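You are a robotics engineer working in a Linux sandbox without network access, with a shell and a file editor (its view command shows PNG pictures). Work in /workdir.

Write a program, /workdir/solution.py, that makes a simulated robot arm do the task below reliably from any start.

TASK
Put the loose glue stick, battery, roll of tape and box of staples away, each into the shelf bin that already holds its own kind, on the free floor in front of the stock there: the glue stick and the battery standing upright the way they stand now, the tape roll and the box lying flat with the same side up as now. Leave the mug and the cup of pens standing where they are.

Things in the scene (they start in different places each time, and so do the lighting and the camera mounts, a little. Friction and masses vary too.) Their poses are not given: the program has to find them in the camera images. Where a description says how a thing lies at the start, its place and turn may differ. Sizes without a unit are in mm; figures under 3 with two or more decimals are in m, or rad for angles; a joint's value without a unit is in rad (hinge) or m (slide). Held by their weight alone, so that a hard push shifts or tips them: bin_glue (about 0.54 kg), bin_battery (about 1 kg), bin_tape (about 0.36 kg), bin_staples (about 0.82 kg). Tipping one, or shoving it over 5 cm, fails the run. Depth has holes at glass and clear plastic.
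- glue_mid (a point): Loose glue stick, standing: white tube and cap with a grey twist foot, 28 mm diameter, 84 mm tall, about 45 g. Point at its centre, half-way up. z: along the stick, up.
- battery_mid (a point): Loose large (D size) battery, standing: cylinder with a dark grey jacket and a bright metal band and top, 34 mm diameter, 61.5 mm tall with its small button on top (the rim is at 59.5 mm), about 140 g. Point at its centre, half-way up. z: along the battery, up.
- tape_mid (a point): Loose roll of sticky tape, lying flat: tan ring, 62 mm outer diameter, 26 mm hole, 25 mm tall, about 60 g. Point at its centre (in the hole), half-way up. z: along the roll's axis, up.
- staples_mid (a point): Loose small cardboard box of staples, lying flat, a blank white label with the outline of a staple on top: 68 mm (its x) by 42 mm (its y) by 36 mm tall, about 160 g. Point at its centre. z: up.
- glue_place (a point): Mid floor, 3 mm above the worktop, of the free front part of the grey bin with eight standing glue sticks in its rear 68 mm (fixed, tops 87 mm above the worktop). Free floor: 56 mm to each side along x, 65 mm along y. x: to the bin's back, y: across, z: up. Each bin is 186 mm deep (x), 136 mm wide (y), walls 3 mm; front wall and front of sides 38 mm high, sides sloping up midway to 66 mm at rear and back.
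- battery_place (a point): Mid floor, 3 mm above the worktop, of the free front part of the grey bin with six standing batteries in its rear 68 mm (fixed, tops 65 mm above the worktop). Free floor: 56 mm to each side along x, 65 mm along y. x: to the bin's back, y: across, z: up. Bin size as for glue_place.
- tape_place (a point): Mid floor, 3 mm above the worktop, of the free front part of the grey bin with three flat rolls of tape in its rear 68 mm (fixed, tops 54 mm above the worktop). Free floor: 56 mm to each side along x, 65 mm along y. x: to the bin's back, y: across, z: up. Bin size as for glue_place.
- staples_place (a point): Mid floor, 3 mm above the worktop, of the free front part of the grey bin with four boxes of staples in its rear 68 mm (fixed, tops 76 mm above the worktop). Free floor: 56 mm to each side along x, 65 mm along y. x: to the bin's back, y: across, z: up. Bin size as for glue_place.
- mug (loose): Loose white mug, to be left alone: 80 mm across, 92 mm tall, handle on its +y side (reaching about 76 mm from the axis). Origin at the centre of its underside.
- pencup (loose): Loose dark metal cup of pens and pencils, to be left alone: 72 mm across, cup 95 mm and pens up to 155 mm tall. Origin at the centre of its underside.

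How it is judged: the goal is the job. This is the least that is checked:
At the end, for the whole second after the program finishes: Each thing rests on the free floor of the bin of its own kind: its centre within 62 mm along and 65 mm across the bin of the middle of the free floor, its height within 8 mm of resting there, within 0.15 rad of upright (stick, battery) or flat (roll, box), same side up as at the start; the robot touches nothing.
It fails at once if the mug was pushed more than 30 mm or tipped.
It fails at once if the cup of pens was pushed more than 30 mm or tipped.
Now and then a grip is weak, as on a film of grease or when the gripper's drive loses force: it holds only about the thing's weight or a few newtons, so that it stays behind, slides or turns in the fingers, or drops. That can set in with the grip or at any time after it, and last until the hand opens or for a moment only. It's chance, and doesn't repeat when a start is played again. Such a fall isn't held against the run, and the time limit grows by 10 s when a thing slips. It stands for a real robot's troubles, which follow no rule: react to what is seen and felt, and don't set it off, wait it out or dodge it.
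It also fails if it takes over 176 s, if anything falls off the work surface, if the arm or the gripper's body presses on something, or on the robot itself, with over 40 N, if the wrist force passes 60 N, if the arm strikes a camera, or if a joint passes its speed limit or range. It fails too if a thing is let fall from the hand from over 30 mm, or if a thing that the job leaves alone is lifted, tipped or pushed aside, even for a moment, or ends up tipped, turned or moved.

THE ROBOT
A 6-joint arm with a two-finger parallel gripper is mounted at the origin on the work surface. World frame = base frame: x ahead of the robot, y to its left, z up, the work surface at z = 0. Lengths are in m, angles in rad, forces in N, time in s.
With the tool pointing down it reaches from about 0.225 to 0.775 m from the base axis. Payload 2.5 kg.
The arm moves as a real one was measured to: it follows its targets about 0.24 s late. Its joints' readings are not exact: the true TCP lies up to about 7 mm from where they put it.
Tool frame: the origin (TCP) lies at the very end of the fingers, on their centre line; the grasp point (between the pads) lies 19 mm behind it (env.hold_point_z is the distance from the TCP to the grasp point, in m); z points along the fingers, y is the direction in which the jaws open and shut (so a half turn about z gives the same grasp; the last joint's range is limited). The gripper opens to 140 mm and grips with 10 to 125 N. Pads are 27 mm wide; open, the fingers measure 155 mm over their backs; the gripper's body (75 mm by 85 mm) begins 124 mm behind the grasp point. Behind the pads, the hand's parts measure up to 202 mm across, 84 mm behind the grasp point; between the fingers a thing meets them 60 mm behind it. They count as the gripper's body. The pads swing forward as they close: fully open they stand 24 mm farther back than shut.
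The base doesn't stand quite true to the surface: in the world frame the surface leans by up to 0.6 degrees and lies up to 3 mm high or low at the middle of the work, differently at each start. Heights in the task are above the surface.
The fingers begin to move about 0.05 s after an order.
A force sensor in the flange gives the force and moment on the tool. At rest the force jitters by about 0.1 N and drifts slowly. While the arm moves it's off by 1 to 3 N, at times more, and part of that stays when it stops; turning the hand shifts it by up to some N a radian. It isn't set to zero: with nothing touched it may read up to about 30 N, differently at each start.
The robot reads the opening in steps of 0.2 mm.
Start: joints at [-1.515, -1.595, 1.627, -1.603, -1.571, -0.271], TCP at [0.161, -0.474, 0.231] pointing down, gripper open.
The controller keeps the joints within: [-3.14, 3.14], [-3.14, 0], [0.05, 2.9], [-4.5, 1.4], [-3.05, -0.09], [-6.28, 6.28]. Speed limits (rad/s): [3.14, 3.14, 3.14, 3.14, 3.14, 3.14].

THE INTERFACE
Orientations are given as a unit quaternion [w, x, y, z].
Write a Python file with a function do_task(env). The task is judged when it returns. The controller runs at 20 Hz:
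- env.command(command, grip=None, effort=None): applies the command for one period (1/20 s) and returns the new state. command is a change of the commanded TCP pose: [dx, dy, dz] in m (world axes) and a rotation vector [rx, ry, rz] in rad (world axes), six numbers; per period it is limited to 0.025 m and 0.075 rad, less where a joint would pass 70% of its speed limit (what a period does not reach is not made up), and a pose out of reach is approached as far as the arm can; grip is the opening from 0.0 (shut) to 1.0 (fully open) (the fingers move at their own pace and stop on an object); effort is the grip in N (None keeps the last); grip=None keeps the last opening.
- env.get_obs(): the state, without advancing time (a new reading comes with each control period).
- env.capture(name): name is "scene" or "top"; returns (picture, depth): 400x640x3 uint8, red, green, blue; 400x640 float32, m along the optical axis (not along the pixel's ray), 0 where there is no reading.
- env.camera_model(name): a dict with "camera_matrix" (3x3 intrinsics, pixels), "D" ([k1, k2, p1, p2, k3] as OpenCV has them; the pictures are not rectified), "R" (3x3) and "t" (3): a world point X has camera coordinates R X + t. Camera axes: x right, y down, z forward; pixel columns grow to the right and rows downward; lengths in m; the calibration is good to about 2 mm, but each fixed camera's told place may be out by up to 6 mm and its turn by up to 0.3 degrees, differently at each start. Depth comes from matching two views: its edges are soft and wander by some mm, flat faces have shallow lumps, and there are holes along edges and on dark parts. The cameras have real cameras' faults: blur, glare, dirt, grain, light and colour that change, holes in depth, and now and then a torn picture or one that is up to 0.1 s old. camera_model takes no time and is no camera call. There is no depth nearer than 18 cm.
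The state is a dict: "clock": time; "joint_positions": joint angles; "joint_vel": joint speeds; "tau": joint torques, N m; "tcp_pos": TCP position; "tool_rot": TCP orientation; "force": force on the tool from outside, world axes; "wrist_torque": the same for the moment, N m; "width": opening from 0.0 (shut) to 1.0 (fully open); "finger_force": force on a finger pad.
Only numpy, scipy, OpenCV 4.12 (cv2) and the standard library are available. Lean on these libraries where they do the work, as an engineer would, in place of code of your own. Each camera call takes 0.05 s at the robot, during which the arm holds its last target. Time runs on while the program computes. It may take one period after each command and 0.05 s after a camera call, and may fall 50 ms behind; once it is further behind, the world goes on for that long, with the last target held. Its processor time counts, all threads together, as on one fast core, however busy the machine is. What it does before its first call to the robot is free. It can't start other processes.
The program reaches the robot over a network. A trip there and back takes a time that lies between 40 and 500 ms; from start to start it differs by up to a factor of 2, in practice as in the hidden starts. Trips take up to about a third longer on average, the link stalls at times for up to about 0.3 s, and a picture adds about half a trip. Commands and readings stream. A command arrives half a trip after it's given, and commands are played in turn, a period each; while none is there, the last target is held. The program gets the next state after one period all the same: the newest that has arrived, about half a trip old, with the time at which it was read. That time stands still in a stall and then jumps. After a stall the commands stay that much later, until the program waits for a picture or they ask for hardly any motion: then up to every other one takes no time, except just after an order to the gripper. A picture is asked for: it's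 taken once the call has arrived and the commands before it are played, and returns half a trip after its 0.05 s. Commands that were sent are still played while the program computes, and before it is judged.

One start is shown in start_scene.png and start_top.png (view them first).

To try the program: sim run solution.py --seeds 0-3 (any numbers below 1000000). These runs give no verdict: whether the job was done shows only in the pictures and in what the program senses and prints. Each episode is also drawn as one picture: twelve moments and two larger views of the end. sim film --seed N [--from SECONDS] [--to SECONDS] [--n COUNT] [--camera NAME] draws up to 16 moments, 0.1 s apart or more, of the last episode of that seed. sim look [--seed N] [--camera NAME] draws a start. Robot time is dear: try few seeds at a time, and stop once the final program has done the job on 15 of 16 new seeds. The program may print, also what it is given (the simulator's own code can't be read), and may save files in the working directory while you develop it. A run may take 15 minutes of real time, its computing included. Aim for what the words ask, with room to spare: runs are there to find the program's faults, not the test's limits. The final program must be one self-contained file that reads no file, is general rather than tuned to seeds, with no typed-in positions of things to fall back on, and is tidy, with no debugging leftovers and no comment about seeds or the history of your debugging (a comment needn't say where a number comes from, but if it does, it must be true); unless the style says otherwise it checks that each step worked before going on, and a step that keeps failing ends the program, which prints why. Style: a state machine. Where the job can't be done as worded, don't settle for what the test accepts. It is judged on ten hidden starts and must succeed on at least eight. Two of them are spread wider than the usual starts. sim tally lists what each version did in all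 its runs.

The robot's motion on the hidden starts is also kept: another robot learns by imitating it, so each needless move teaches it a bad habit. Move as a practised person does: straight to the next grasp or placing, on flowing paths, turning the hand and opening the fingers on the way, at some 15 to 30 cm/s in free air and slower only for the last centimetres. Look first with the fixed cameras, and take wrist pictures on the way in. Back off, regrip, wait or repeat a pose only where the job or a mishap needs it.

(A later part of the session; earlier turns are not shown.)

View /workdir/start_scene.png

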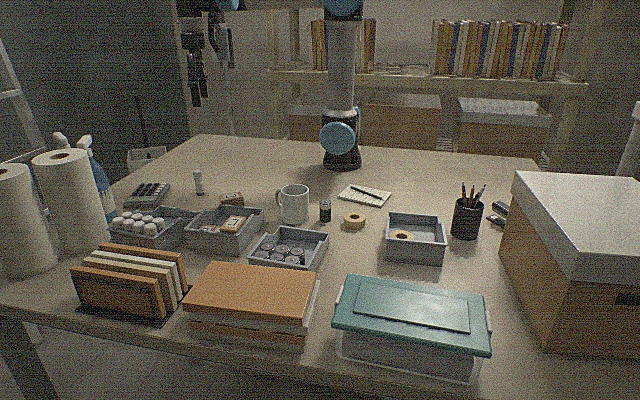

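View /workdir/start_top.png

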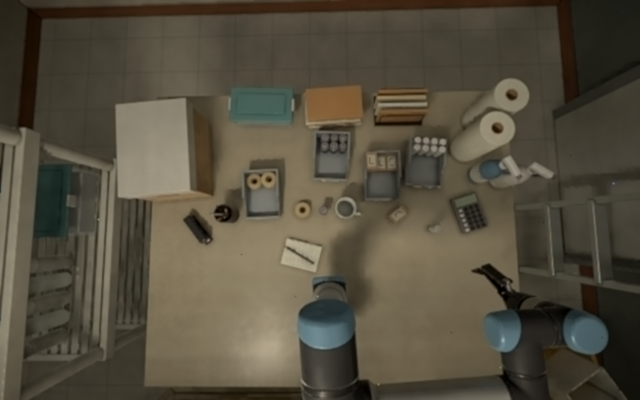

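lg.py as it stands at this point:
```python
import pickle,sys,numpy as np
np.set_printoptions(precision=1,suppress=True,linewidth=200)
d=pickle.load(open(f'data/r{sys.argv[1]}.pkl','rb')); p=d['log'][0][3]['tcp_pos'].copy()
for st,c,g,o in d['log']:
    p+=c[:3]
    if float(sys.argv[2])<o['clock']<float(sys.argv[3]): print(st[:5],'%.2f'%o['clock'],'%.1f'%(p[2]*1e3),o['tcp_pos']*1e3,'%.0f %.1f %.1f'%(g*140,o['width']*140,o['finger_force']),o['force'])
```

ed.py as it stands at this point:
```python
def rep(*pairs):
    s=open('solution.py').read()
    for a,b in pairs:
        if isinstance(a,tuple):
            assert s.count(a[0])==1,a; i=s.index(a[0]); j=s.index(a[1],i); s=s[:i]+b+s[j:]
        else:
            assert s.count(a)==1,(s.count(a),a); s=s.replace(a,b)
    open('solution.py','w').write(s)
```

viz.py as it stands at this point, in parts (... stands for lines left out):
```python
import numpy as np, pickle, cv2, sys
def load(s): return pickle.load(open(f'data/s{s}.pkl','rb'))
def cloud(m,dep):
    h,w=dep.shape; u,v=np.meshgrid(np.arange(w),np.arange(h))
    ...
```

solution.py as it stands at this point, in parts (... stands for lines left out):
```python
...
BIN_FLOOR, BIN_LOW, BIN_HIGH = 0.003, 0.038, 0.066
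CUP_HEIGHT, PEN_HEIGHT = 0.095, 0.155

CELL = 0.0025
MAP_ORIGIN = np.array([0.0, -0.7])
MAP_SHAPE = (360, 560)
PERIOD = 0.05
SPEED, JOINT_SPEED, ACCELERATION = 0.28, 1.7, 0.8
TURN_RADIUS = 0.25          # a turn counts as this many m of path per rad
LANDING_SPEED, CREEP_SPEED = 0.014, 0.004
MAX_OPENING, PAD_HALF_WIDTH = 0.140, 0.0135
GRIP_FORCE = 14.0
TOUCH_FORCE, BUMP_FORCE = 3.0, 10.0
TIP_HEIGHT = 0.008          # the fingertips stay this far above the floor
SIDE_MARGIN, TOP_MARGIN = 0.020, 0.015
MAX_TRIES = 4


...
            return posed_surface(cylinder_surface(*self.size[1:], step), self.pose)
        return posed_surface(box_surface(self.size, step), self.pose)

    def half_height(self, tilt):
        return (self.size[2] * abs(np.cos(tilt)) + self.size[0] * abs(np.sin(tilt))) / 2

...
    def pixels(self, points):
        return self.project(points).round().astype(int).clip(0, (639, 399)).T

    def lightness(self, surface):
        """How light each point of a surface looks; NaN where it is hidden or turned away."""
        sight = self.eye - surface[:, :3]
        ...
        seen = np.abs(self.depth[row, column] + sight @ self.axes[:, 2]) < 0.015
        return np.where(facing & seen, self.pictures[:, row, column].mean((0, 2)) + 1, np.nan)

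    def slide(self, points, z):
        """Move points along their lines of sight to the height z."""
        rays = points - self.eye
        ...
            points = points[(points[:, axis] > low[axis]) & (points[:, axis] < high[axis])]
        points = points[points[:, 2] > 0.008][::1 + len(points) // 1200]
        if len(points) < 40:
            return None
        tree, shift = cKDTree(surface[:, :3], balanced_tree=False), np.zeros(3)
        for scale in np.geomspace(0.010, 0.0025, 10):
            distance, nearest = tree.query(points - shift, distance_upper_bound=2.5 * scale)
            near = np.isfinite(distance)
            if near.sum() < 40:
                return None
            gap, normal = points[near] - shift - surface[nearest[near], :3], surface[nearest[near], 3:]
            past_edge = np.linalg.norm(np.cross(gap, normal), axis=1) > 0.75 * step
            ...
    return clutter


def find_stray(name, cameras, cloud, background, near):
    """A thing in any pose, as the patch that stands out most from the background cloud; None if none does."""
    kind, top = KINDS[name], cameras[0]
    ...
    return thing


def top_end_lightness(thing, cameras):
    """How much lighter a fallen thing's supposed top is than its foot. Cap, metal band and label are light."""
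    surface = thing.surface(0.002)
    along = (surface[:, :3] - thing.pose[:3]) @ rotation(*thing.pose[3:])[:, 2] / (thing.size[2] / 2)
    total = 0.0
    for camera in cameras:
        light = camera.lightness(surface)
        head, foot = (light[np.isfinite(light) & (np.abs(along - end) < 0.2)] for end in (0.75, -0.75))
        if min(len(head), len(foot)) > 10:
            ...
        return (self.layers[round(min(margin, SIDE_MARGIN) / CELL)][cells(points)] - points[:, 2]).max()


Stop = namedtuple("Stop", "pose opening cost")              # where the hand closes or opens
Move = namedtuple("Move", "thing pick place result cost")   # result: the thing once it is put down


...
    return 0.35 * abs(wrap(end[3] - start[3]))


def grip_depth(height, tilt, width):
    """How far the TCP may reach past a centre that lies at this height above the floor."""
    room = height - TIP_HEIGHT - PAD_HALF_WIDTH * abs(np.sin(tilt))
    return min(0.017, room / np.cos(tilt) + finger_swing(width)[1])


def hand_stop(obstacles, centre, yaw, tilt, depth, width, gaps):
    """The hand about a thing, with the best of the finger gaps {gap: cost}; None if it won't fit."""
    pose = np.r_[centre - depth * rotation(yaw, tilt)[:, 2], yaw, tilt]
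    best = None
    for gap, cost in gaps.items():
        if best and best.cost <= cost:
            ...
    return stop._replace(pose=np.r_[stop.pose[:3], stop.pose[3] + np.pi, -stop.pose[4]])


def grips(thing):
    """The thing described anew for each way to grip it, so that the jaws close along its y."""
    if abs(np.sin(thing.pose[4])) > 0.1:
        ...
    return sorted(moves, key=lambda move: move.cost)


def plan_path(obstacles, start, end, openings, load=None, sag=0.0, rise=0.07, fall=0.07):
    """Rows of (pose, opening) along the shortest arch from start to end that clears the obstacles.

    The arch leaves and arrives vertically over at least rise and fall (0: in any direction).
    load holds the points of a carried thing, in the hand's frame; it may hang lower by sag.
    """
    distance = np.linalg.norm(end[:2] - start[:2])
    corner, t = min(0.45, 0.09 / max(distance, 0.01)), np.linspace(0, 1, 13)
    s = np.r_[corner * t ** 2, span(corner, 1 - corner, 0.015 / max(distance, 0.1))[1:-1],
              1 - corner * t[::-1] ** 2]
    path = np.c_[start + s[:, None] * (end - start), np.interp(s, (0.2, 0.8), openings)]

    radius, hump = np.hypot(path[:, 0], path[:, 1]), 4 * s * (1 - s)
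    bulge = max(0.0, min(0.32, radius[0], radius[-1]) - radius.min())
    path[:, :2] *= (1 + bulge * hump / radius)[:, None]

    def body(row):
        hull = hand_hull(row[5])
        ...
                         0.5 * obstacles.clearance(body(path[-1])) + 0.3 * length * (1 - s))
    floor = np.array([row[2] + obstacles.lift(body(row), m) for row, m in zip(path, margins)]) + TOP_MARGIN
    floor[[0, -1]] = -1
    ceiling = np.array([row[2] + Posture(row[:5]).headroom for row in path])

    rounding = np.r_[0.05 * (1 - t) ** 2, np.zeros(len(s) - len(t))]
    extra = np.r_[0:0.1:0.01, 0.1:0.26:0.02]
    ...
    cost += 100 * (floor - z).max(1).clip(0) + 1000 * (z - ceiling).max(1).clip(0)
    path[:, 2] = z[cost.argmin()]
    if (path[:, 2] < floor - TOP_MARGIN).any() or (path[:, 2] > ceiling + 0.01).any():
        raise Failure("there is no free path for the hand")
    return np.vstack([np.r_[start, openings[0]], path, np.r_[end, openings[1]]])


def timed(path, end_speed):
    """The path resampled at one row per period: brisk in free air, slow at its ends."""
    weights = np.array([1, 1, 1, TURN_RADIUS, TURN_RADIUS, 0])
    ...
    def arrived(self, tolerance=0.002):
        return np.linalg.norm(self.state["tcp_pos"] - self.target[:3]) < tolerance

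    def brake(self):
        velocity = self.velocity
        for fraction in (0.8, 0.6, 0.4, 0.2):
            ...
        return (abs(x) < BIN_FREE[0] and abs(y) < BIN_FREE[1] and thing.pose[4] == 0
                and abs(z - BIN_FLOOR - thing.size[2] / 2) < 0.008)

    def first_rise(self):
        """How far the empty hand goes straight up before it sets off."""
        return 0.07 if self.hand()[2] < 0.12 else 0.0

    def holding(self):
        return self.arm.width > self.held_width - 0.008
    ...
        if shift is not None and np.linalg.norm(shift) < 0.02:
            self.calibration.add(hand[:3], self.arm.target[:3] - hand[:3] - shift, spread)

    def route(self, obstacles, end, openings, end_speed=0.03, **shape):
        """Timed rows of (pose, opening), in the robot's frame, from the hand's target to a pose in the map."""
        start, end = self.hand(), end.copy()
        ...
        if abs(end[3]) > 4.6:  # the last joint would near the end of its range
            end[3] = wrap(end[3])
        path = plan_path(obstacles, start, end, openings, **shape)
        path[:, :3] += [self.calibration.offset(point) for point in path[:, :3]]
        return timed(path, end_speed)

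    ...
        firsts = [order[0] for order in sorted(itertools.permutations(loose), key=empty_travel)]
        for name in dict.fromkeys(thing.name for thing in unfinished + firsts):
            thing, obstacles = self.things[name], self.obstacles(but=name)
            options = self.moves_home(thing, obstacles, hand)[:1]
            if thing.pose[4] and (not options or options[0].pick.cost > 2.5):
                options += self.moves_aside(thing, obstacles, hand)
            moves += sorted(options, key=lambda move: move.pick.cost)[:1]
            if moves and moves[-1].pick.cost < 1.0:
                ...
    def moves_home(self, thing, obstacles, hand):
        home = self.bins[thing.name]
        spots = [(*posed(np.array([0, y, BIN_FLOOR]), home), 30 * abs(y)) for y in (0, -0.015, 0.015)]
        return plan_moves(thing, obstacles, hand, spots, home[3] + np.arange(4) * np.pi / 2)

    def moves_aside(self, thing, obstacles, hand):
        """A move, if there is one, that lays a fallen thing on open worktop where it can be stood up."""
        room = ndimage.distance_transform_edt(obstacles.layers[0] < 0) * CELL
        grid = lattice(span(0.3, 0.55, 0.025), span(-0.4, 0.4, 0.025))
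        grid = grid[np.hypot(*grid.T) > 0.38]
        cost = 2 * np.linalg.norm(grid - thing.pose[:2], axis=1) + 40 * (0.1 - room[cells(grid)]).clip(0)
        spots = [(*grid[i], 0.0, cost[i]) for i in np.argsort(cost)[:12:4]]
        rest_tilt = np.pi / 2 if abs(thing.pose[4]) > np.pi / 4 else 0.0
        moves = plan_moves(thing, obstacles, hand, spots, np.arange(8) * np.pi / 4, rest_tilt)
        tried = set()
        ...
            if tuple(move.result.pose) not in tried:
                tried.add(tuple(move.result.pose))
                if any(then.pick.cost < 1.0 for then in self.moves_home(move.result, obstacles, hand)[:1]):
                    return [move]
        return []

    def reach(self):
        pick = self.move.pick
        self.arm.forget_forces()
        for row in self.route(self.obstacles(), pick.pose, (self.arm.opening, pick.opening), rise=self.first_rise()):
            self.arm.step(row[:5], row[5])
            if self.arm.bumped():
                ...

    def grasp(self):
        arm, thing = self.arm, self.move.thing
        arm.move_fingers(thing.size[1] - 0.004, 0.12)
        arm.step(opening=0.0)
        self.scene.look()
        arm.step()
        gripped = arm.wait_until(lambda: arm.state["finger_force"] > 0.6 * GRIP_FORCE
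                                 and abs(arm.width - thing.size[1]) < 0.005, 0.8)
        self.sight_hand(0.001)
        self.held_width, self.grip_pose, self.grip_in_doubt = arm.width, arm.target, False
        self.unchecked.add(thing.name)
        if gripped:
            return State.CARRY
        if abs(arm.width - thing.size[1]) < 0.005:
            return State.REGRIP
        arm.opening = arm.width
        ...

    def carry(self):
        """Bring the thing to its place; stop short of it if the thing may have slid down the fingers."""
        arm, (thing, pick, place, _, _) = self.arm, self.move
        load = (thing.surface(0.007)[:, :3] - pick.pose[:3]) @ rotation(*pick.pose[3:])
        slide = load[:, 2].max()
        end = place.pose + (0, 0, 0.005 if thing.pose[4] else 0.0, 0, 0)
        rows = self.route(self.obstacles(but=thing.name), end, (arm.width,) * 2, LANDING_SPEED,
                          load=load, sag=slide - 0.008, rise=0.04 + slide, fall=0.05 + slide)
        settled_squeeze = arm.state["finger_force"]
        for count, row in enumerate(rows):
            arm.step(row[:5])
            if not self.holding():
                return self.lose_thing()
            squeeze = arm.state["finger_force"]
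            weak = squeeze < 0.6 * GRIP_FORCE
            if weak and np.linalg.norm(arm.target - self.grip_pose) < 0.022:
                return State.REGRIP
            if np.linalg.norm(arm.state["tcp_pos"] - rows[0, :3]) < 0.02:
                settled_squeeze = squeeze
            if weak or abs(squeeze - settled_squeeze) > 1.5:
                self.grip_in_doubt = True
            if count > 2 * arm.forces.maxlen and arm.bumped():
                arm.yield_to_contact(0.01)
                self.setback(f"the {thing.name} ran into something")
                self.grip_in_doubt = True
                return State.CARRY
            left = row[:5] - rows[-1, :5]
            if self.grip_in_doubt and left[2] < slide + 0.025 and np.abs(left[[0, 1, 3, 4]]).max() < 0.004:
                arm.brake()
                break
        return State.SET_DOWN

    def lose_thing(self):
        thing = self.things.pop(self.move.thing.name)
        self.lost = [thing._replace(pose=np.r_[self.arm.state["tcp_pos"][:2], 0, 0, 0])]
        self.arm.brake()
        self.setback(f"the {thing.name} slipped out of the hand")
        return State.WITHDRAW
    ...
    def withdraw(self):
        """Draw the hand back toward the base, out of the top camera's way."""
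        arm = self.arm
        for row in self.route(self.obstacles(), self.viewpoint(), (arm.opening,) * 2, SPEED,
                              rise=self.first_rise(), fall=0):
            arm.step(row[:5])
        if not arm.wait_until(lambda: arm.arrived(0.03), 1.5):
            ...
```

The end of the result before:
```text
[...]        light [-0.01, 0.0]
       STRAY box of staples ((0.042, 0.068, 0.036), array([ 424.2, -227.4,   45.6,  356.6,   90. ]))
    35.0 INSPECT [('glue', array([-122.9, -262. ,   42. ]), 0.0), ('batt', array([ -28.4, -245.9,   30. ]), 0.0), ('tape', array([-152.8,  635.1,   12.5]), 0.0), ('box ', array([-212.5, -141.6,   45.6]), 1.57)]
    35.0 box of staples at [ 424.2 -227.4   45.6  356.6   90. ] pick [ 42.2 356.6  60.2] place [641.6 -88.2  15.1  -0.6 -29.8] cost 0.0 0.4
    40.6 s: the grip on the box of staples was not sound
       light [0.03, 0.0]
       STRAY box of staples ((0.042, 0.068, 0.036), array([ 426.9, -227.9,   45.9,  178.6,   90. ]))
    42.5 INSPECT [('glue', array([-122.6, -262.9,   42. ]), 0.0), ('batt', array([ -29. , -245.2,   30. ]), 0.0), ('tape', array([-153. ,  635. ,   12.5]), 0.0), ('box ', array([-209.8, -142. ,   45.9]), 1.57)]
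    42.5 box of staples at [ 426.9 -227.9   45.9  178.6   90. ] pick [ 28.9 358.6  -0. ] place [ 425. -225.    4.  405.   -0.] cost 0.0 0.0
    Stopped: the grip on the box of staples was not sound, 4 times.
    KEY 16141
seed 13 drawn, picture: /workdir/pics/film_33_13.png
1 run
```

```bash
cd /workdir; cp data/r13.pkl data/drop13.pkl; cat > v6.py <<'E'
import pickle,sys,numpy as np,cv2
from viz import cloud
d=pickle.load(open(sys.argv[1],'rb')); P=np.array([[float(sys.argv[2]),float(sys.argv[3]),.03]]); cols={'top':[],'scene':[]}
for n,st,o,(im,dep) in d['shots']:
    if st in('inspect','survey'):
        m=d[n+'_m']; u,v=cv2.projectPoints(P,cv2.Rodrigues(m['R'])[0],m['t'],m['camera_matrix'],m['D'])[0][0,0].astype(int); sl=np.s_[v-28:v+28,u-28:u+28]
        z=cv2.applyColorMap(np.clip(cloud(m,dep)[sl][...,2]/.09*255,0,255).astype('u1'),cv2.COLORMAP_TURBO)
        if not cols[n] or o['clock']-cols[n][-1][0]>3: cols[n].append((o['clock'],np.vstack([cv2.resize(x,None,fx=5,fy=5,interpolation=0) for x in (im[sl][...,::-1],z)])))
k=min(6,*map(len,cols.values()))
cv2.imwrite('a.png',np.vstack([np.hstack([x[1] for x in c[:k]]) for c in cols.values()]))
E
python3 v6.py data/drop13.pkl .43 -.24; python3 lg.py 10 61.4 62.1
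```

View /workdir/a.png

```text
carry 61.45 80.2 [399.8 477.4  20.3] 0 33.4 13.8 [10.4 28.7 13.4]
carry 61.50 92.6 [399.8 477.4  24.5] 0 33.4 13.8 [10.  28.2 13. ]
carry 61.55 103.4 [399.8 477.4  30.1] 0 33.4 13.8 [ 9.4 28.6 12.8]
carry 61.60 113.0 [400.  477.4  37.3] 0 33.4 13.8 [ 8.8 28.2 12.4]
carry 61.65 121.4 [400.3 477.1  46.1] 0 33.4 13.8 [ 9.2 29.  11.8]
carry 61.68 128.7 [400.7 476.6  52.7] 0 33.4 13.8 [ 9.1 28.4 12.1]
carry 61.73 134.9 [401.8 474.7  63.3] 0 33.4 13.3 [ 8.6 28.3 14. ]
carry 61.79 140.2 [403.7 470.7  76. ] 0 33.2 15.7 [ 8.9 29.1 13.7]
carry 61.85 144.6 [406.6 464.6  88.4] 0 33.2 15.7 [11.5 30.8 14.9]
carry 61.90 148.5 [409.7 457.9  98.4] 0 33.2 15.7 [11.9 29.5 15.8]
carry 61.95 152.0 [413.3 449.9 107.6] 0 33.2 15.7 [12.  28.8 14. ]
carry 61.98 155.3 [415.9 444.  113.3] 0 33.2 15.7 [10.  29.2 13.9]
carry 62.04 158.3 [420.9 432.9 122.2] 0 33.2 15.7 [10.5 29.8 14.9]
```

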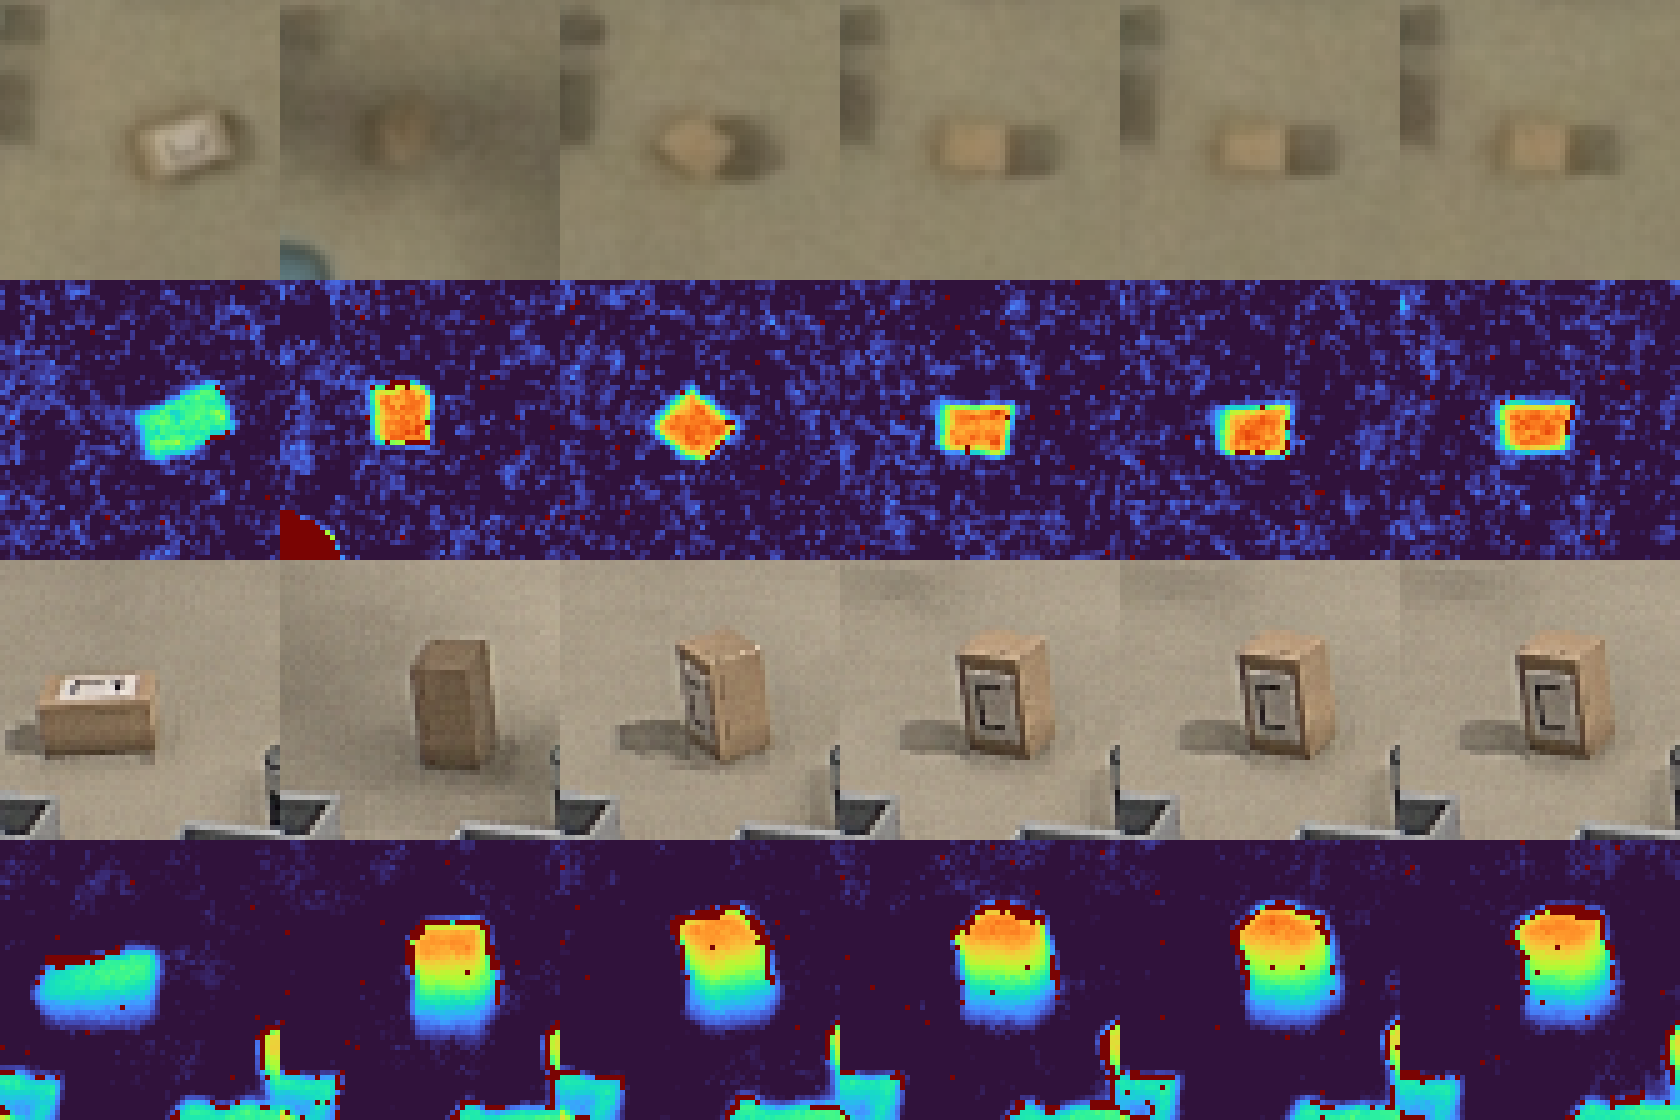

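```bash
cd /workdir; python3 - <<'E'
from ed import rep
rep((('def find_stray','def top_end_lightness'),
'''def new_patch(cloud, background, near):
    """The pixels of what stands out most from the background, nearer things first; None if nothing does."""
    rise = cloud[..., 2] - np.nan_to_num(background[..., 2])
    new = (rise > 0.012) & (cloud[..., 2] > 0.012) & (cloud[..., 2] < 0.18)
    new &= (np.hypot(cloud[..., 0], cloud[..., 1]) < 0.85) & (cloud[..., 0] > MAP_ORIGIN[0])
    labels, count = ndimage.label(ndimage.binary_opening(new, np.ones((3, 3))))
    patches = (labels == label for label in range(1, count + 1))

    def prominence(patch):
        return rise[patch].clip(0, 0.04).sum() / (0.3 + np.linalg.norm(cloud[patch][:, :2].mean(0) - near[:2]))

    return max((patch for patch in patches if patch.sum() > 30), key=prominence, default=None)


def upper_face(top, cloud, patch):
    """The (x, y) points of a patch's upper face, the face's height and its slope."""
    points = cloud[patch]
    steepness = ndimage.morphological_gradient(np.nan_to_num(cloud[..., 2]), 3)[patch]
    face = steepness <= max(0.015, np.percentile(steepness, 30))
    terms = np.c_[points[:, :2] - points[face, :2].mean(0), np.ones(len(points))]
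    plane = optimize.least_squares(lambda p: terms[face] @ p - points[face, 2],
                                   [0, 0, np.median(points[face, 2])], loss="cauchy", f_scale=0.003).x
    own = points[:, 2] > terms @ plane - 0.013
    return top.slide(points[own], (terms @ plane)[own, None] - 0.006)[:, :2], plane[2], plane[:2]


def find_stray(name, cameras, cloud, background, near):
    """A thing in whatever pose it has come to rest, or None if it isn't seen."""
    patch = new_patch(cloud, background, near)
    if patch is None:
        return None
    outline, level, slope = upper_face(cameras[0], cloud, patch)
    floor = np.median(np.nan_to_num(background[patch][:, 2])).clip(0)
    yaw = long_axis(outline)
    breadth, length = np.sqrt(12 * np.linalg.eigvalsh(np.cov(outline.T)))

    def lean(toward):
        angle = -np.arctan(slope @ (np.cos(toward), np.sin(toward)))
        return angle if abs(angle) > 0.25 else 0.0

    kind = KINDS[name]
    size = long, wide, high = kind.size
    if kind.hole:
        if breadth < 0.034:
            yaw, tilt = yaw + QUARTER, QUARTER
        else:
            yaw = np.arctan2(-slope[1], -slope[0])
            tilt = lean(yaw)
    elif kind.round:
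        standing = length < 1.45 * breadth and level - floor > (high + wide) / 2
        tilt = 0.0 if standing else QUARTER + lean(yaw)
    elif length < (long + wide) / 2 < level - floor:
        edge = np.radians(cv2.minAreaRect(np.float32(outline))[2])
        yaw, tilt = min((edge, edge + QUARTER), key=lambda a: np.std(outline @ (np.cos(a), np.sin(a)))), QUARTER
    elif abs(lean(yaw)) > abs(lean(yaw + QUARTER)):
        tilt = lean(yaw)
    else:
        size, yaw = (wide, long, high), yaw + QUARTER
        tilt = lean(yaw) or (QUARTER if level - floor > (wide + high) / 2 else 0.0)

    on_side = abs(tilt) > 1.0
    thickness = size[0] if on_side else size[2]
    z = level - thickness / 2
    if tilt in (0.0, QUARTER) and abs(level - floor - thickness) < 0.008:
        z = floor + thickness / 2
    thing = Thing(name, size, np.r_[outline.mean(0), z, yaw, tilt])
    reverse = thing.turned(np.pi, np.pi - tilt)
    if not kind.round:
        options = {0.04: thing, 0.039 if on_side else 0.0: reverse}
        if thickness == long:
            options.update({0.01: thing.turned(QUARTER, tilt), 0.009: thing.turned(-QUARTER, tilt)})
        elif tilt == QUARTER:
            options[0.0] = thing.turned(0, 0.0)
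        return options[max(options, key=lambda head_start: head_start + label_evidence(options[head_start], cameras))]
    return reverse if on_side and not kind.hole and top_end_lightness(thing, cameras) < 0 else thing


def label_evidence(box, cameras):
    """Positive if the box's supposed top looks like the label, negative if like cardboard, 0 if unseen.

    Under any light, the white label is bluer than the worktop and the cardboard is redder.
    """
    xs, ys = (span(-0.3 * side, 0.3 * side, 0.002) for side in box.size[:2])
    face = posed_surface(lattice(xs, ys, [box.size[2] / 2], [0], [0], [1]), box.pose)
    worktop = lattice(span(0.2, 0.6, 0.02), span(-0.4, 0.4, 0.02), [0], [0], [0], [1])
    evidence = []
    for camera in cameras:
        label, table = (np.log(c[:, 2] / c[:, 0]) for c in (camera.colours(s, 0.25) for s in (face, worktop)))
        if np.isfinite(label).mean() > 0.3:
            evidence.append(np.nanmedian(label) - np.nanmedian(table))
    return np.mean(evidence) if evidence else 0.0


'''),
(('    if not kind.round:\n        options','    return reverse if'),'''    if not kind.round:
        likely = [thing, reverse] if on_side else [thing]
        if thickness == long:
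            unlikely = [thing.turned(QUARTER, tilt), thing.turned(-QUARTER, tilt)]
        else:
            unlikely = [thing.turned(0, 0.0) if on_side else reverse]
        options = likely + unlikely
        scores = [label_evidence(box, cameras) + 0.04 * (i < len(likely)) for i, box in enumerate(options)]
        return options[np.argmax(scores)]
'''),
('Cap, metal band and label are light.','The cap and the metal band are light.'),
("a fallen thing's supposed top is than its foot.","a lying cylinder's supposed top is than its foot."),
('light = camera.lightness(surface)','light = camera.colours(surface, 0.7).mean(1)'),
(('    def lightness(','    def slide('),'''    def colours(self, surface, facing):
        """The colour of each point of a surface; NaN if hidden, or turned away beyond the cosine facing."""
        sight = self.eye - surface[:, :3]
        column, row = self.pixels(surface[:, :3])
        seen = np.abs(self.depth[row, column] + sight @ self.axes[:, 2]) < 0.015
        seen &= (sight * surface[:, 3:]).sum(1) > facing * np.linalg.norm(sight, axis=1)
        return np.where(seen[:, None], self.pictures[:, row, column].mean(0) + 1, np.nan)

'''),
('''    def half_height(''','''    def turned(self, by_yaw, to_tilt):
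        return self._replace(pose=np.r_[self.pose[:3], self.pose[3] + by_yaw, to_tilt])

    def half_height('''),
('CELL = 0.0025','QUARTER = np.pi / 2\nCELL = 0.0025'),
(('def grip_depth','def hand_stop'),'''def grip_depth(height, tilt, width):
    """How far the TCP may reach past a centre that lies at this height above the floor."""
    room = height - (TILTED_TIP_HEIGHT + PAD_HALF_WIDTH * abs(np.sin(tilt)) if abs(tilt) > 0.2 else TIP_HEIGHT)
    return min(0.017, room / np.cos(tilt) + finger_swing(width)[1])


'''),
('SIDE_MARGIN, TOP','TILTED_TIP_HEIGHT = 0.005   # the same for their lower corner when the hand leans\nSIDE_MARGIN, TOP'),
(('def grips(','def plan_path'),'''def grips(thing, roll):
    """The ways to grip a thing, as (thing described anew, hand's yaw to it, width, offset along the pads)."""
    (x, y, z), tilt = thing.size, thing.pose[4]
    if abs(np.sin(tilt)) > 0.1:
        if roll:
            return [(thing, 0.0, y, 0.0)]
        return [(thing, twist, width, offset) for twist, width in ((0.0, y), (QUARTER, z))
                for offset in (0.0, -0.011, 0.011)]
    if KINDS[thing.name].round:
        return [(thing.turned(yaw, tilt), 0.0, y, 0.0) for yaw in np.arange(0, np.pi, np.pi / 18)]
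    return [(thing, 0.0, y, 0.0), (thing.turned(QUARTER, tilt)._replace(size=(y, x, z)), 0.0, x, 0.0)]


def plan_moves(thing, obstacles, hand, spots, yaws, rest_tilt=0.0):
    """The ways to bring a thing to rest on one of the spots (x, y, floor height, cost), best first.

    A fallen thing is rolled about the jaws' axis: the hand takes it leaning one way and
    puts it down leaning the other.
    """
    moves, places = [], {}
    roll = thing.pose[4] - rest_tilt
    leans = [a for a in span(-1.05, 1.05, 0.175) if abs(a - roll) < 1.06] if roll else [0.0]
    for (held, twist, width, offset), lean in itertools.product(grips(thing, roll), leans):
        rest_height = held.half_height(rest_tilt)
        depth = min(grip_depth(min(held.half_height(held.pose[4]), held.pose[2]), lean, width),
                    grip_depth(rest_height, lean - roll, width))

        def hand_at(pose, tilt):
            yaw = pose[3] + twist
            return np.r_[pose[:3] + rotation(yaw, tilt) @ (offset, 0, -depth), yaw, tilt]

        pick = hand_stop(obstacles, hand_at(held.pose, lean), width, {0.015: 0.0, 0.011: 0.8, 0.007: 2.5})
        if not pick:
            continue
        if (width, offset, lean) not in places:
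            options = places[width, offset, lean] = []
            for (x, y, floor, cost), yaw in itertools.product(spots, yaws):
                result = held._replace(pose=np.array([x, y, floor + rest_height, yaw, rest_tilt]))
                place = hand_stop(obstacles, hand_at(result.pose, lean - roll), width, {0.009: 0.0, 0.006: 0.8})
                room = place and obstacles.clearance(result.surface(0.008))
                if room:
                    options.append((place, result, cost + crowding_cost(room)))
        awkwardness = (lean ** 2 + (lean - roll) ** 2 + (width > held.size[0])
                       + 50 * abs(offset) + 300 * max(0.0, -depth))
        for place, result, cost in places[width, offset, lean]:
            cost += awkwardness + pick.cost + place.cost + turn_cost(pick.pose, place.pose)
            for a, b in ((pick, place), (half_turned(pick), half_turned(place))):
                moves.append(Move(held, a, b, result, width, cost + turn_cost(hand, a.pose)))
    return sorted(moves, key=lambda move: move.cost)


'''),
('"thing pick place result cost")   # result','"thing pick place result width cost")  # result'),
('"pose opening cost")              #','"pose opening cost")  #'),
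(('def hand_stop','    best = None'),'''def hand_stop(obstacles, pose, width, gaps):
    """The hand about a thing, with the best of the finger gaps {gap: cost}; None if it won't fit."""
'''),
('arm.move_fingers(thing.size[1] - 0.004','arm.move_fingers(self.move.width - 0.004'),
('''        gripped = arm.wait_until(lambda: arm.state["finger_force"] > 0.6 * GRIP_FORCE
                                 and abs(arm.width - thing.size[1]) < 0.005, 0.8)
''','''
        def right_width():
            return abs(arm.width - self.move.width) < 0.005

        gripped = arm.wait_until(lambda: arm.state["finger_force"] > WEAK_GRIP and right_width(), 0.8)
'''),
('if abs(arm.width - thing.size[1]) < 0.005:','if right_width():'),
('squeeze < 0.6 * GRIP_FORCE','squeeze < WEAK_GRIP'),('GRIP_FORCE = 14.0','GRIP_FORCE, WEAK_GRIP = 13.0, 8.0'),
('settled_squeeze) > 1.5','settled_squeeze) > 0.9'),('MAX_TRIES = 4','MAX_TRIES = 5'),
('''    distance = np.linalg.norm(end[:2] - start[:2])
''','''    yaw = start[3] + wrap(end[3] - start[3])
    end = np.r_[end[:3], yaw if abs(yaw) < MAX_YAW else wrap(yaw), end[4]]
    distance = np.linalg.norm(end[:2] - start[:2])
'''),
('LANDING_SPEED, CREEP_SPEED =','MAX_YAW = 4.4               # keeps the last joint within its range\nLANDING_SPEED, CREEP_SPEED ='),
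('to end that clears the obstacles.','to end over the obstacles, or None.'),
('''    bulge = max(0.0, min(0.32, radius[0], radius[-1]) - radius.min())
    path[:, :2] *= (1 + bulge * hump / radius)[:, None]
''','''    bulge = 0.04 * path[:, :2] * (hump / radius)[:, None]
    for _ in range(5):  # swing wide where the straight way would fold the arm too far
        headroom = np.array([Posture(row[:5]).headroom for row in path])
        if headroom[1:-1].min() > 0:
            break
        path[:, :2] += bulge
    ceiling = path[:, 2] + np.r_[headroom[1], headroom[1:]]
'''),
('''    ceiling = np.array([row[2] + Posture(row[:5]).headroom for row in path])
''',''),
('''        raise Failure("there is no free path for the hand")
''','''        return None
'''),
('''def timed(''','''def slide_room(move):
    """How far the thing can slide down the fingers before it leaves them."""
    return ((move.thing.surface(0.007)[:, :3] - move.pick.pose[:3]) @ rotation(*move.pick.pose[3:])[:, 2]).max()


def carry_path(obstacles, start, move):
    """The path with the thing in the hand, high enough for it to hang from the very fingertips."""
    thing, pick = move.thing, move.pick.pose
    load, slide = (thing.surface(0.007)[:, :3] - pick[:3]) @ rotation(*pick[3:]), slide_room(move)
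    end = move.place.pose + (0, 0, 0.005 if thing.pose[4] else 0.0005, 0, 0)
    return plan_path(obstacles, start, end, (move.width,) * 2, load, slide - 0.008, 0.04 + slide, 0.05 + slide)


def timed('''),
('0.04 + slide, 0.05 + slide)','max(0.06, 0.04 + slide), 0.05 + slide)'),
('load, slide - 0.008, max(0.06, 0.04 + slide), 0.05 + slide)','load,\n                     sag=slide - 0.008, rise=max(0.06, 0.04 + slide), fall=0.05 + slide)'),
(('    def route(','        path[:, :3] +='),'''    def route(self, path, end_speed):
        """A path in the map as timed rows of (pose, opening) in the robot's frame."""
        if path is None:
            raise Failure("there is no free path for the hand")
'''),
('''    def first_rise(self):
        """How far the empty hand goes straight up before it sets off."""
        return 0.07 if self.hand()[2] < 0.12 else 0.0
''','''    def empty_path(self, obstacles, end, opening, fall=0.07):
        hand = self.hand()
        rise = 0.07 if hand[2] < 0.12 else 0.0
        return plan_path(obstacles, hand, end, (self.arm.opening, opening), rise=rise, fall=fall)

    def first_passable(self, moves, obstacles):
        """A list of the first of the moves for which there are free paths; empty if there is none."""
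        everything = self.obstacles()
        for move in itertools.islice(moves, 12):
            path = self.empty_path(everything, move.pick.pose, move.pick.opening)
            if path is not None and carry_path(obstacles, path[-1, :5], move) is not None:
                return [move]
        return []
'''),
('options = self.moves_home(thing, obstacles, hand)[:1]','options = self.first_passable(self.moves_home(thing, obstacles, hand), obstacles)'),
('options += self.moves_aside(thing, obstacles, hand)','options += self.first_passable(self.moves_aside(thing, obstacles, hand), obstacles)'),
('"""A move, if there is one, that lays a','"""Moves that lay a'),
('''                    return [move]
        return []

    def reach''','''                    yield move

    def reach'''),
('rest_tilt = np.pi / 2 if abs(thing.pose[4]) > np.pi / 4 else 0.0','rest_tilt = QUARTER if abs(thing.pose[4]) > 1.0 else 0.0'),
('np.arange(4) * np.pi / 2','np.arange(4) * QUARTER'),
('self.route(self.obstacles(), pick.pose, (self.arm.opening, pick.opening), rise=self.first_rise())','self.route(self.empty_path(self.obstacles(), pick.pose, pick.opening), 0.03)'),
(('        arm, (thing, pick, place, _, _)','        settled_squeeze = arm'),'''        arm, thing, slide = self.arm, self.move.thing, slide_room(self.move)
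        rows = self.route(carry_path(self.obstacles(but=thing.name), self.hand(), self.move), LANDING_SPEED)
'''),
(('            if count > 2 * arm','                arm.brake()\n                break'),'''            left = row[:5] - rows[-1, :5]
            over_place = np.abs(left[[0, 1, 3, 4]]).max() < 0.004
            if count > 2 * arm.forces.maxlen and arm.bumped():
                arm.yield_to_contact(0.005)
                self.setback(f"the {thing.name} ran into something")
                self.grip_in_doubt = True
                arm.settle()
                return State.SET_DOWN if over_place else State.CARRY
            if self.grip_in_doubt and over_place and left[2] < slide + 0.025:
'''),
('''    def brake(self):''','''    def settle(self):
        """Hold still until the force readings are those of the hand at rest."""
        for _ in range(self.forces.maxlen):
            self.step()
        self.forget_forces()

    def brake(self):'''),
(('        for row in self.route(self.obstacles(), self.viewpoint()','            arm.step(row[:5])'),'''        for row in self.route(self.empty_path(self.obstacles(), self.viewpoint(), arm.opening, fall=0.0), SPEED):
'''))
E
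cat > v7.py <<'E'
import pickle,numpy as np,solution as S
np.set_printoptions(precision=1,suppress=True,linewidth=200)
class Env:
    def __init__(s,d): s.d=d; s.i=0
    def get_obs(s): return s.d['obs']
    def camera_model(s,n): return s.d[n+'_m']
    def capture(s,n): s.i+=1; return s.d[n][s.i%len(s.d[n])]
for s in range(14):
    j=S.Job(Env(pickle.load(open(f'data/s{s}.pkl','rb')))); j.survey(); b=j.things['box of staples']
    sides=[S.Thing(b.name,(.036,.042,.068) if k%2==0 else (.036,.068,.042),np.r_[b.pose[:3],b.pose[3]+k*np.pi/2,np.pi/2]) for k in range(4)]
    print(s,'label',[round(float(S.label_evidence(b,[c])),2) for c in (j.top,j.scene)],'card',[round(float(S.label_evidence(x,[j.top,j.scene])),2) for x in sides])
E
python3 v7.py; sed -n '/^class State/,$p' solution.py
```

```text
0 label [0.07, 0.2] card [0.0, -0.09, -0.26, 0.0]
1 label [0.06, 0.15] card [0.0, 0.0, -0.21, -0.24]
2 label [0.06, 0.15] card [-0.22, 0.0, 0.0, -0.15]
3 label [0.07, 0.16] card [0.0, 0.0, 0.0, -0.24]
4 label [0.1, 0.15] card [0.0, 0.0, -0.26, -0.26]
5 label [0.04, 0.16] card [0.0, 0.0, 0.0, -0.25]
6 label [0.03, 0.06] card [0.0, 0.0, -0.22, -0.18]
7 label [0.09, 0.16] card [0.0, 0.0, 0.0, -0.22]
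8 label [0.07, 0.12] card [-0.22, 0.0, 0.0, -0.24]
9 label [0.07, 0.18] card [0.0, 0.0, -0.27, -0.2]
10 label [-0.01, 0.08] card [0.0, 0.0, -0.23, -0.16]
11 label [-0.02, 0.08] card [-0.24, 0.0, 0.0, -0.22]
12 label [0.06, 0.12] card [0.0, 0.0, -0.15, -0.14]
13 label [0.03, 0.12] card [0.0, 0.0, 0.0, -0.23]
class State(Enum):
    SURVEY = auto()
    CHOOSE = auto()
    REACH = auto()
    GRASP = auto()
    REGRIP = auto()
    CARRY = auto()
    SET_DOWN = auto()
    RELEASE = auto()
    WITHDRAW = auto()
    INSPECT = auto()
    DONE = auto()


class Job:
    """One method for each state; each checks its own work and returns the next state."""

    def __init__(self, env):
        self.top, self.scene = Camera(env, "top"), Camera(env, "scene")
        self.arm = Arm(env)
        self.calibration = self.bins = self.background = self.clutter = self.move = None
        self.things = {}
        self.setbacks = {}
        self.unchecked = set()  # things that were handled and have not been seen since
        self.held_width = self.grip_pose = None
        self.grip_in_doubt = False
        self.lost = []
        self.view_blocked = False

    def run(self):
        state = State.SURVEY
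        while state is not State.DONE:
            state = getattr(self, state.name.lower())()

    def setback(self, what):
        """Note that a step failed, and end the job if it keeps failing."""
        self.setbacks[what] = self.setbacks.get(what, 0) + 1
        if self.setbacks[what] >= MAX_TRIES:
            raise Failure(f"{what}, {MAX_TRIES} times")
        print(f"{self.arm.state['clock']:.1f} s: {what}")

    def hand(self):
        """The hand's target pose in the map."""
        return self.arm.target - np.r_[self.calibration.offset(self.arm.target[:3]), 0, 0]

    def top_cloud(self):
        """The points of the top camera's last view; NaN where the arm is in the way."""
        cloud = self.top.filled_cloud()
        cloud[arm_pixels(self.top, self.hand(), self.arm.width)] = np.nan
        return cloud

    def obstacles(self, but=None):
        return Obstacles(self.clutter, [thing for thing in self.things.values() if thing.name != but])

    def is_home(self, thing):
        home = self.bins[thing.name]
        x, y, z = (thing.pose[:3] - home[:3]) @ rotation(home[3])
        return (abs(x) < BIN_FREE[0] and abs(y) < BIN_FREE[1] and thing.pose[4] == 0
                and abs(z - BIN_FLOOR - thing.size[2] / 2) < 0.008)

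    def empty_path(self, obstacles, end, opening, fall=0.07):
        hand = self.hand()
        rise = 0.07 if hand[2] < 0.12 else 0.0
        return plan_path(obstacles, hand, end, (self.arm.opening, opening), rise=rise, fall=fall)

    def first_passable(self, moves, obstacles):
        """A list of the first of the moves for which there are free paths; empty if there is none."""
        everything = self.obstacles()
        for move in itertools.islice(moves, 12):
            path = self.empty_path(everything, move.pick.pose, move.pick.opening)
            if path is not None and carry_path(obstacles, path[-1, :5], move) is not None:
                return [move]
        return []

    def holding(self):
        return self.arm.width > self.held_width - 0.008

    def let_go(self, opening):
        arm = self.arm
        arm.opening = max(arm.opening, arm.width)
        arm.move_fingers(opening, 0.08)
        if not arm.wait_until(lambda: arm.width > self.held_width + 0.003, 1.5):
            raise Failure("the fingers don't open")

    def sight_hand(self, spread):
        """Refine the calibration from where the scene camera's last view shows the resting hand."""
        hand = self.hand()
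        points = self.scene.solid_points()
        behind_tips = (points - hand[:3]) @ rotation(*hand[3:])[:, 2]
        surface = posed_surface(hand_surface(self.arm.width, 0.0025), hand)
        shift = self.scene.find_shift(points[(behind_tips > 0.07) & (behind_tips < 0.24)], surface, 0.0025)
        if shift is not None and np.linalg.norm(shift) < 0.02:
            self.calibration.add(hand[:3], self.arm.target[:3] - hand[:3] - shift, spread)

    def route(self, path, end_speed):
        """A path in the map as timed rows of (pose, opening) in the robot's frame."""
        if path is None:
            raise Failure("there is no free path for the hand")
        path[:, :3] += [self.calibration.offset(point) for point in path[:, :3]]
        return timed(path, end_speed)

    def survey(self):
        """Find the bins and the things, and tie the two cameras and the hand together."""
        top, scene = self.top, self.scene
        top.look(3)
        scene.look()
        if self.calibration is None:
            self.calibration = Calibration(np.zeros(2), (top.level() + scene.level()) * (0.45, 0.45, 0.2))
        cloud = self.top_cloud()
        heights = height_map(cloud)
        self.bins = find_bins(top, cloud, heights)
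        if not self.bins:
            self.setback("the four bins were not found")
            return State.SURVEY
        outside = sum(hull_mask(posed(bin_rim(0.1), pose)) for pose in self.bins.values()) == 0
        for name in KINDS:
            self.things[name] = find_upright(name, top, cloud, heights, outside)
            if not self.things[name]:
                self.setback(f"the {name} was not found")
                return State.SURVEY
        self.background = erase(cloud, self.things.values(), top)
        self.clutter = clutter_map(height_map(self.background), self.bins, outside)

        points = scene.solid_points()
        shifts = [scene.find_shift(points, thing.surface(0.002), 0.002) for thing in self.things.values()]
        shifts = [shift[:2] for shift in shifts if shift is not None]
        if shifts:
            disagreement = np.median(shifts, axis=0)
            scene.eye[:2] -= disagreement
            self.calibration.shift = disagreement / 2
        self.sight_hand(0.003)
        return State.CHOOSE

    def choose(self):
        """Plan the next move: finish a thing begun, or start the shortest round; a hemmed-in thing waits."""
        hand = self.hand()
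        loose = [thing for thing in self.things.values() if not self.is_home(thing)]
        if not loose:
            return State.WITHDRAW if self.unchecked else State.DONE

        def empty_travel(order):
            starts = [hand] + [self.bins[thing.name] for thing in order]
            return sum(np.linalg.norm(thing.pose[:2] - start[:2]) for thing, start in zip(order, starts))

        moves = []
        unfinished = [thing for thing in loose if self.move and thing.name == self.move.thing.name]
        firsts = [order[0] for order in sorted(itertools.permutations(loose), key=empty_travel)]
        for name in dict.fromkeys(thing.name for thing in unfinished + firsts):
            thing, obstacles = self.things[name], self.obstacles(but=name)
            options = self.first_passable(self.moves_home(thing, obstacles, hand), obstacles)
            if thing.pose[4] and (not options or options[0].pick.cost > 2.5):
                options += self.first_passable(self.moves_aside(thing, obstacles, hand), obstacles)
            moves += sorted(options, key=lambda move: move.pick.cost)[:1]
            if moves and moves[-1].pick.cost < 1.0:
                break
        if not moves:
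            raise Failure(f"there is no room for the hand to move the {loose[0].name}")
        self.move = min(moves, key=lambda move: move.pick.cost)
        return State.REACH

    def moves_home(self, thing, obstacles, hand):
        home = self.bins[thing.name]
        spots = [(*posed(np.array([0, y, BIN_FLOOR]), home), 30 * abs(y)) for y in (0, -0.015, 0.015)]
        return plan_moves(thing, obstacles, hand, spots, home[3] + np.arange(4) * QUARTER)

    def moves_aside(self, thing, obstacles, hand):
        """Moves that lay a fallen thing on open worktop where it can be stood up."""
        room = ndimage.distance_transform_edt(obstacles.layers[0] < 0) * CELL
        grid = lattice(span(0.3, 0.55, 0.025), span(-0.4, 0.4, 0.025))
        grid = grid[np.hypot(*grid.T) > 0.38]
        cost = 2 * np.linalg.norm(grid - thing.pose[:2], axis=1) + 40 * (0.1 - room[cells(grid)]).clip(0)
        spots = [(*grid[i], 0.0, cost[i]) for i in np.argsort(cost)[:12:4]]
        rest_tilt = QUARTER if abs(thing.pose[4]) > 1.0 else 0.0
        moves = plan_moves(thing, obstacles, hand, spots, np.arange(8) * np.pi / 4, rest_tilt)
        tried = set()
        for move in moves:
            if tuple(move.result.pose) not in tried:
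                tried.add(tuple(move.result.pose))
                if any(then.pick.cost < 1.0 for then in self.moves_home(move.result, obstacles, hand)[:1]):
                    yield move

    def reach(self):
        pick = self.move.pick
        self.arm.forget_forces()
        for row in self.route(self.empty_path(self.obstacles(), pick.pose, pick.opening), 0.03):
            self.arm.step(row[:5], row[5])
            if self.arm.bumped():
                break
        else:
            self.arm.wait_until(lambda: self.arm.arrived(0.008) or self.arm.bumped(), 1.5)
            if self.arm.arrived(0.008) and not self.arm.bumped():
                return State.GRASP
        self.arm.yield_to_contact(0.01)
        self.setback(f"the hand was stopped on its way to the {self.move.thing.name}")
        return State.WITHDRAW

    def grasp(self):
        arm, thing = self.arm, self.move.thing
        arm.move_fingers(self.move.width - 0.004, 0.12)
        arm.step(opening=0.0)
        self.scene.look()
        arm.step()

        def right_width():
            return abs(arm.width - self.move.width) < 0.005

        gripped = arm.wait_until(lambda: arm.state["finger_force"] > WEAK_GRIP and right_width(), 0.8)
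        self.sight_hand(0.001)
        self.held_width, self.grip_pose, self.grip_in_doubt = arm.width, arm.target, False
        self.unchecked.add(thing.name)
        if gripped:
            return State.CARRY
        if right_width():
            return State.REGRIP
        arm.opening = arm.width
        arm.move_fingers(self.move.pick.opening, 0.12)
        self.setback(f"the grip on the {thing.name} was not sound")
        return State.WITHDRAW

    def regrip(self):
        """The grip gave way before the thing left the floor: let go, to take hold anew."""
        arm = self.arm
        arm.step(self.grip_pose, self.held_width + 0.004)
        self.let_go(self.held_width + 0.012)
        self.setback(f"the grip on the {self.move.thing.name} was weak")
        return State.GRASP

    def carry(self):
        """Bring the thing to its place; stop short of it if the thing may have slid down the fingers."""
        arm, thing, slide = self.arm, self.move.thing, slide_room(self.move)
        rows = self.route(carry_path(self.obstacles(but=thing.name), self.hand(), self.move), LANDING_SPEED)
        settled_squeeze = arm.state["finger_force"]
        for count, row in enumerate(rows):
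            arm.step(row[:5])
            if not self.holding():
                return self.lose_thing()
            squeeze = arm.state["finger_force"]
            weak = squeeze < WEAK_GRIP
            if weak and np.linalg.norm(arm.target - self.grip_pose) < 0.022:
                return State.REGRIP
            if np.linalg.norm(arm.state["tcp_pos"] - rows[0, :3]) < 0.02:
                settled_squeeze = squeeze
            if weak or abs(squeeze - settled_squeeze) > 0.9:
                self.grip_in_doubt = True
            left = row[:5] - rows[-1, :5]
            over_place = np.abs(left[[0, 1, 3, 4]]).max() < 0.004
            if count > 2 * arm.forces.maxlen and arm.bumped():
                arm.yield_to_contact(0.005)
                self.setback(f"the {thing.name} ran into something")
                self.grip_in_doubt = True
                arm.settle()
                return State.SET_DOWN if over_place else State.CARRY
            if self.grip_in_doubt and over_place and left[2] < slide + 0.025:
                arm.brake()
                break
        return State.SET_DOWN

    def lose_thing(self):
        thing = self.things.pop(self.move.thing.name)
        self.lost = [thing._replace(pose=np.r_[self.arm.state["tcp_pos"][:2], 0, 0, 0])]
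        self.arm.brake()
        self.setback(f"the {thing.name} slipped out of the hand")
        return State.WITHDRAW

    def set_down(self):
        """Lower the thing until the floor is felt to bear it."""
        arm, place = self.arm, self.move.place.pose
        free, squeeze = arm.steady_force()[2], arm.state["finger_force"]
        lowest = place[2] - (0.008 if self.move.thing.pose[4] else 0.005)

        def touching():
            return arm.state["force"][2] - free > TOUCH_FORCE or arm.state["finger_force"] - squeeze > 0.6

        while not touching() and self.holding() and self.hand()[2] > lowest:
            speed = LANDING_SPEED if self.hand()[2] > place[2] + 0.005 else CREEP_SPEED
            arm.step(arm.target - (0, 0, speed * PERIOD, 0, 0))
        if not self.holding():
            return self.lose_thing()
        if arm.wait_until(touching, 0.5):
            arm.opening = arm.width + 0.002
            arm.yield_to_contact()
        else:
            self.setback(f"the {self.move.thing.name} was not felt to land")
            self.grip_in_doubt = True
        return State.RELEASE

    def release(self):
        """Let go. If the thing may not have come to rest as planned, look before going on."""
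        move = self.move
        self.let_go(move.place.opening)
        self.things[move.thing.name] = move.result
        return State.WITHDRAW if self.grip_in_doubt or not self.is_home(move.result) else State.CHOOSE

    def viewpoint(self):
        """The nearest hand pose from which the arm hides nothing that is to be checked."""
        hand = self.hand()
        if self.view_blocked:
            return np.array([0.15, -np.copysign(0.35, hand[1]), 0.2, hand[3], 0.0])
        if self.lost:
            wanted = surroundings(self.lost[0], 0.1)
        else:
            names = self.unchecked | {self.move.thing.name}
            wanted = np.vstack([surroundings(self.things[name], 0.045) for name in names])
        radius, bearing = lattice(span(0.28, 0.46, 0.03), span(-1.2, 1.2, 0.1)).T
        poses = [np.array([x, y, 0.18, hand[3], 0.0])
                 for x, y in zip(radius * np.cos(bearing), radius * np.sin(bearing))]
        poses.sort(key=lambda pose: np.linalg.norm(pose[:2] - hand[:2]))
        return next((pose for pose in poses if not hidden(wanted, self.top, pose, self.arm.opening)), poses[-1])

    def withdraw(self):
        """Draw the hand back toward the base, out of the top camera's way."""
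        arm = self.arm
        for row in self.route(self.empty_path(self.obstacles(), self.viewpoint(), arm.opening, fall=0.0), SPEED):
            arm.step(row[:5])
        if not arm.wait_until(lambda: arm.arrived(0.03), 1.5):
            raise Failure("the arm doesn't follow its targets")
        return State.INSPECT

    def inspect(self):
        """Check each thing where it should stand, and search the worktop for one that isn't there."""
        self.top.look(2)
        cloud = self.top_cloud()
        heights = height_map(cloud)
        strays = list(self.lost)
        for name, thing in list(self.things.items()):
            if hidden(surroundings(thing, 0.035), self.top, self.hand(), self.arm.opening):
                if name in self.unchecked and not self.lost:
                    self.setback(f"the arm hides the {name}")
                continue
            self.unchecked.discard(name)
            near = disc(cells(thing.pose), 0.03)
            self.things[name] = None if thing.pose[4] else find_upright(name, self.top, cloud, heights, near)
            if not self.things[name]:
                strays.append(thing)
                del self.things[name]
        if strays:
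            self.scene.look(2)
        self.lost = []
        for thing in strays:
            rest = erase(cloud, self.things.values(), self.top)
            found = find_stray(thing.name, (self.top, self.scene), rest, self.background, thing.pose)
            if found:
                self.things[thing.name] = found
                self.unchecked.discard(thing.name)
            else:
                self.lost.append(thing)
                self.setback(f"the {thing.name} can't be seen")
        self.view_blocked = bool(self.lost)
        if self.lost:
            return State.WITHDRAW
        return State.CHOOSE


def do_task(env):
    hand_hulls()
    try:
        Job(env).run()
        print("All four things are in their bins.")
    except Failure as failure:
        print(f"Stopped: {failure}.")
```

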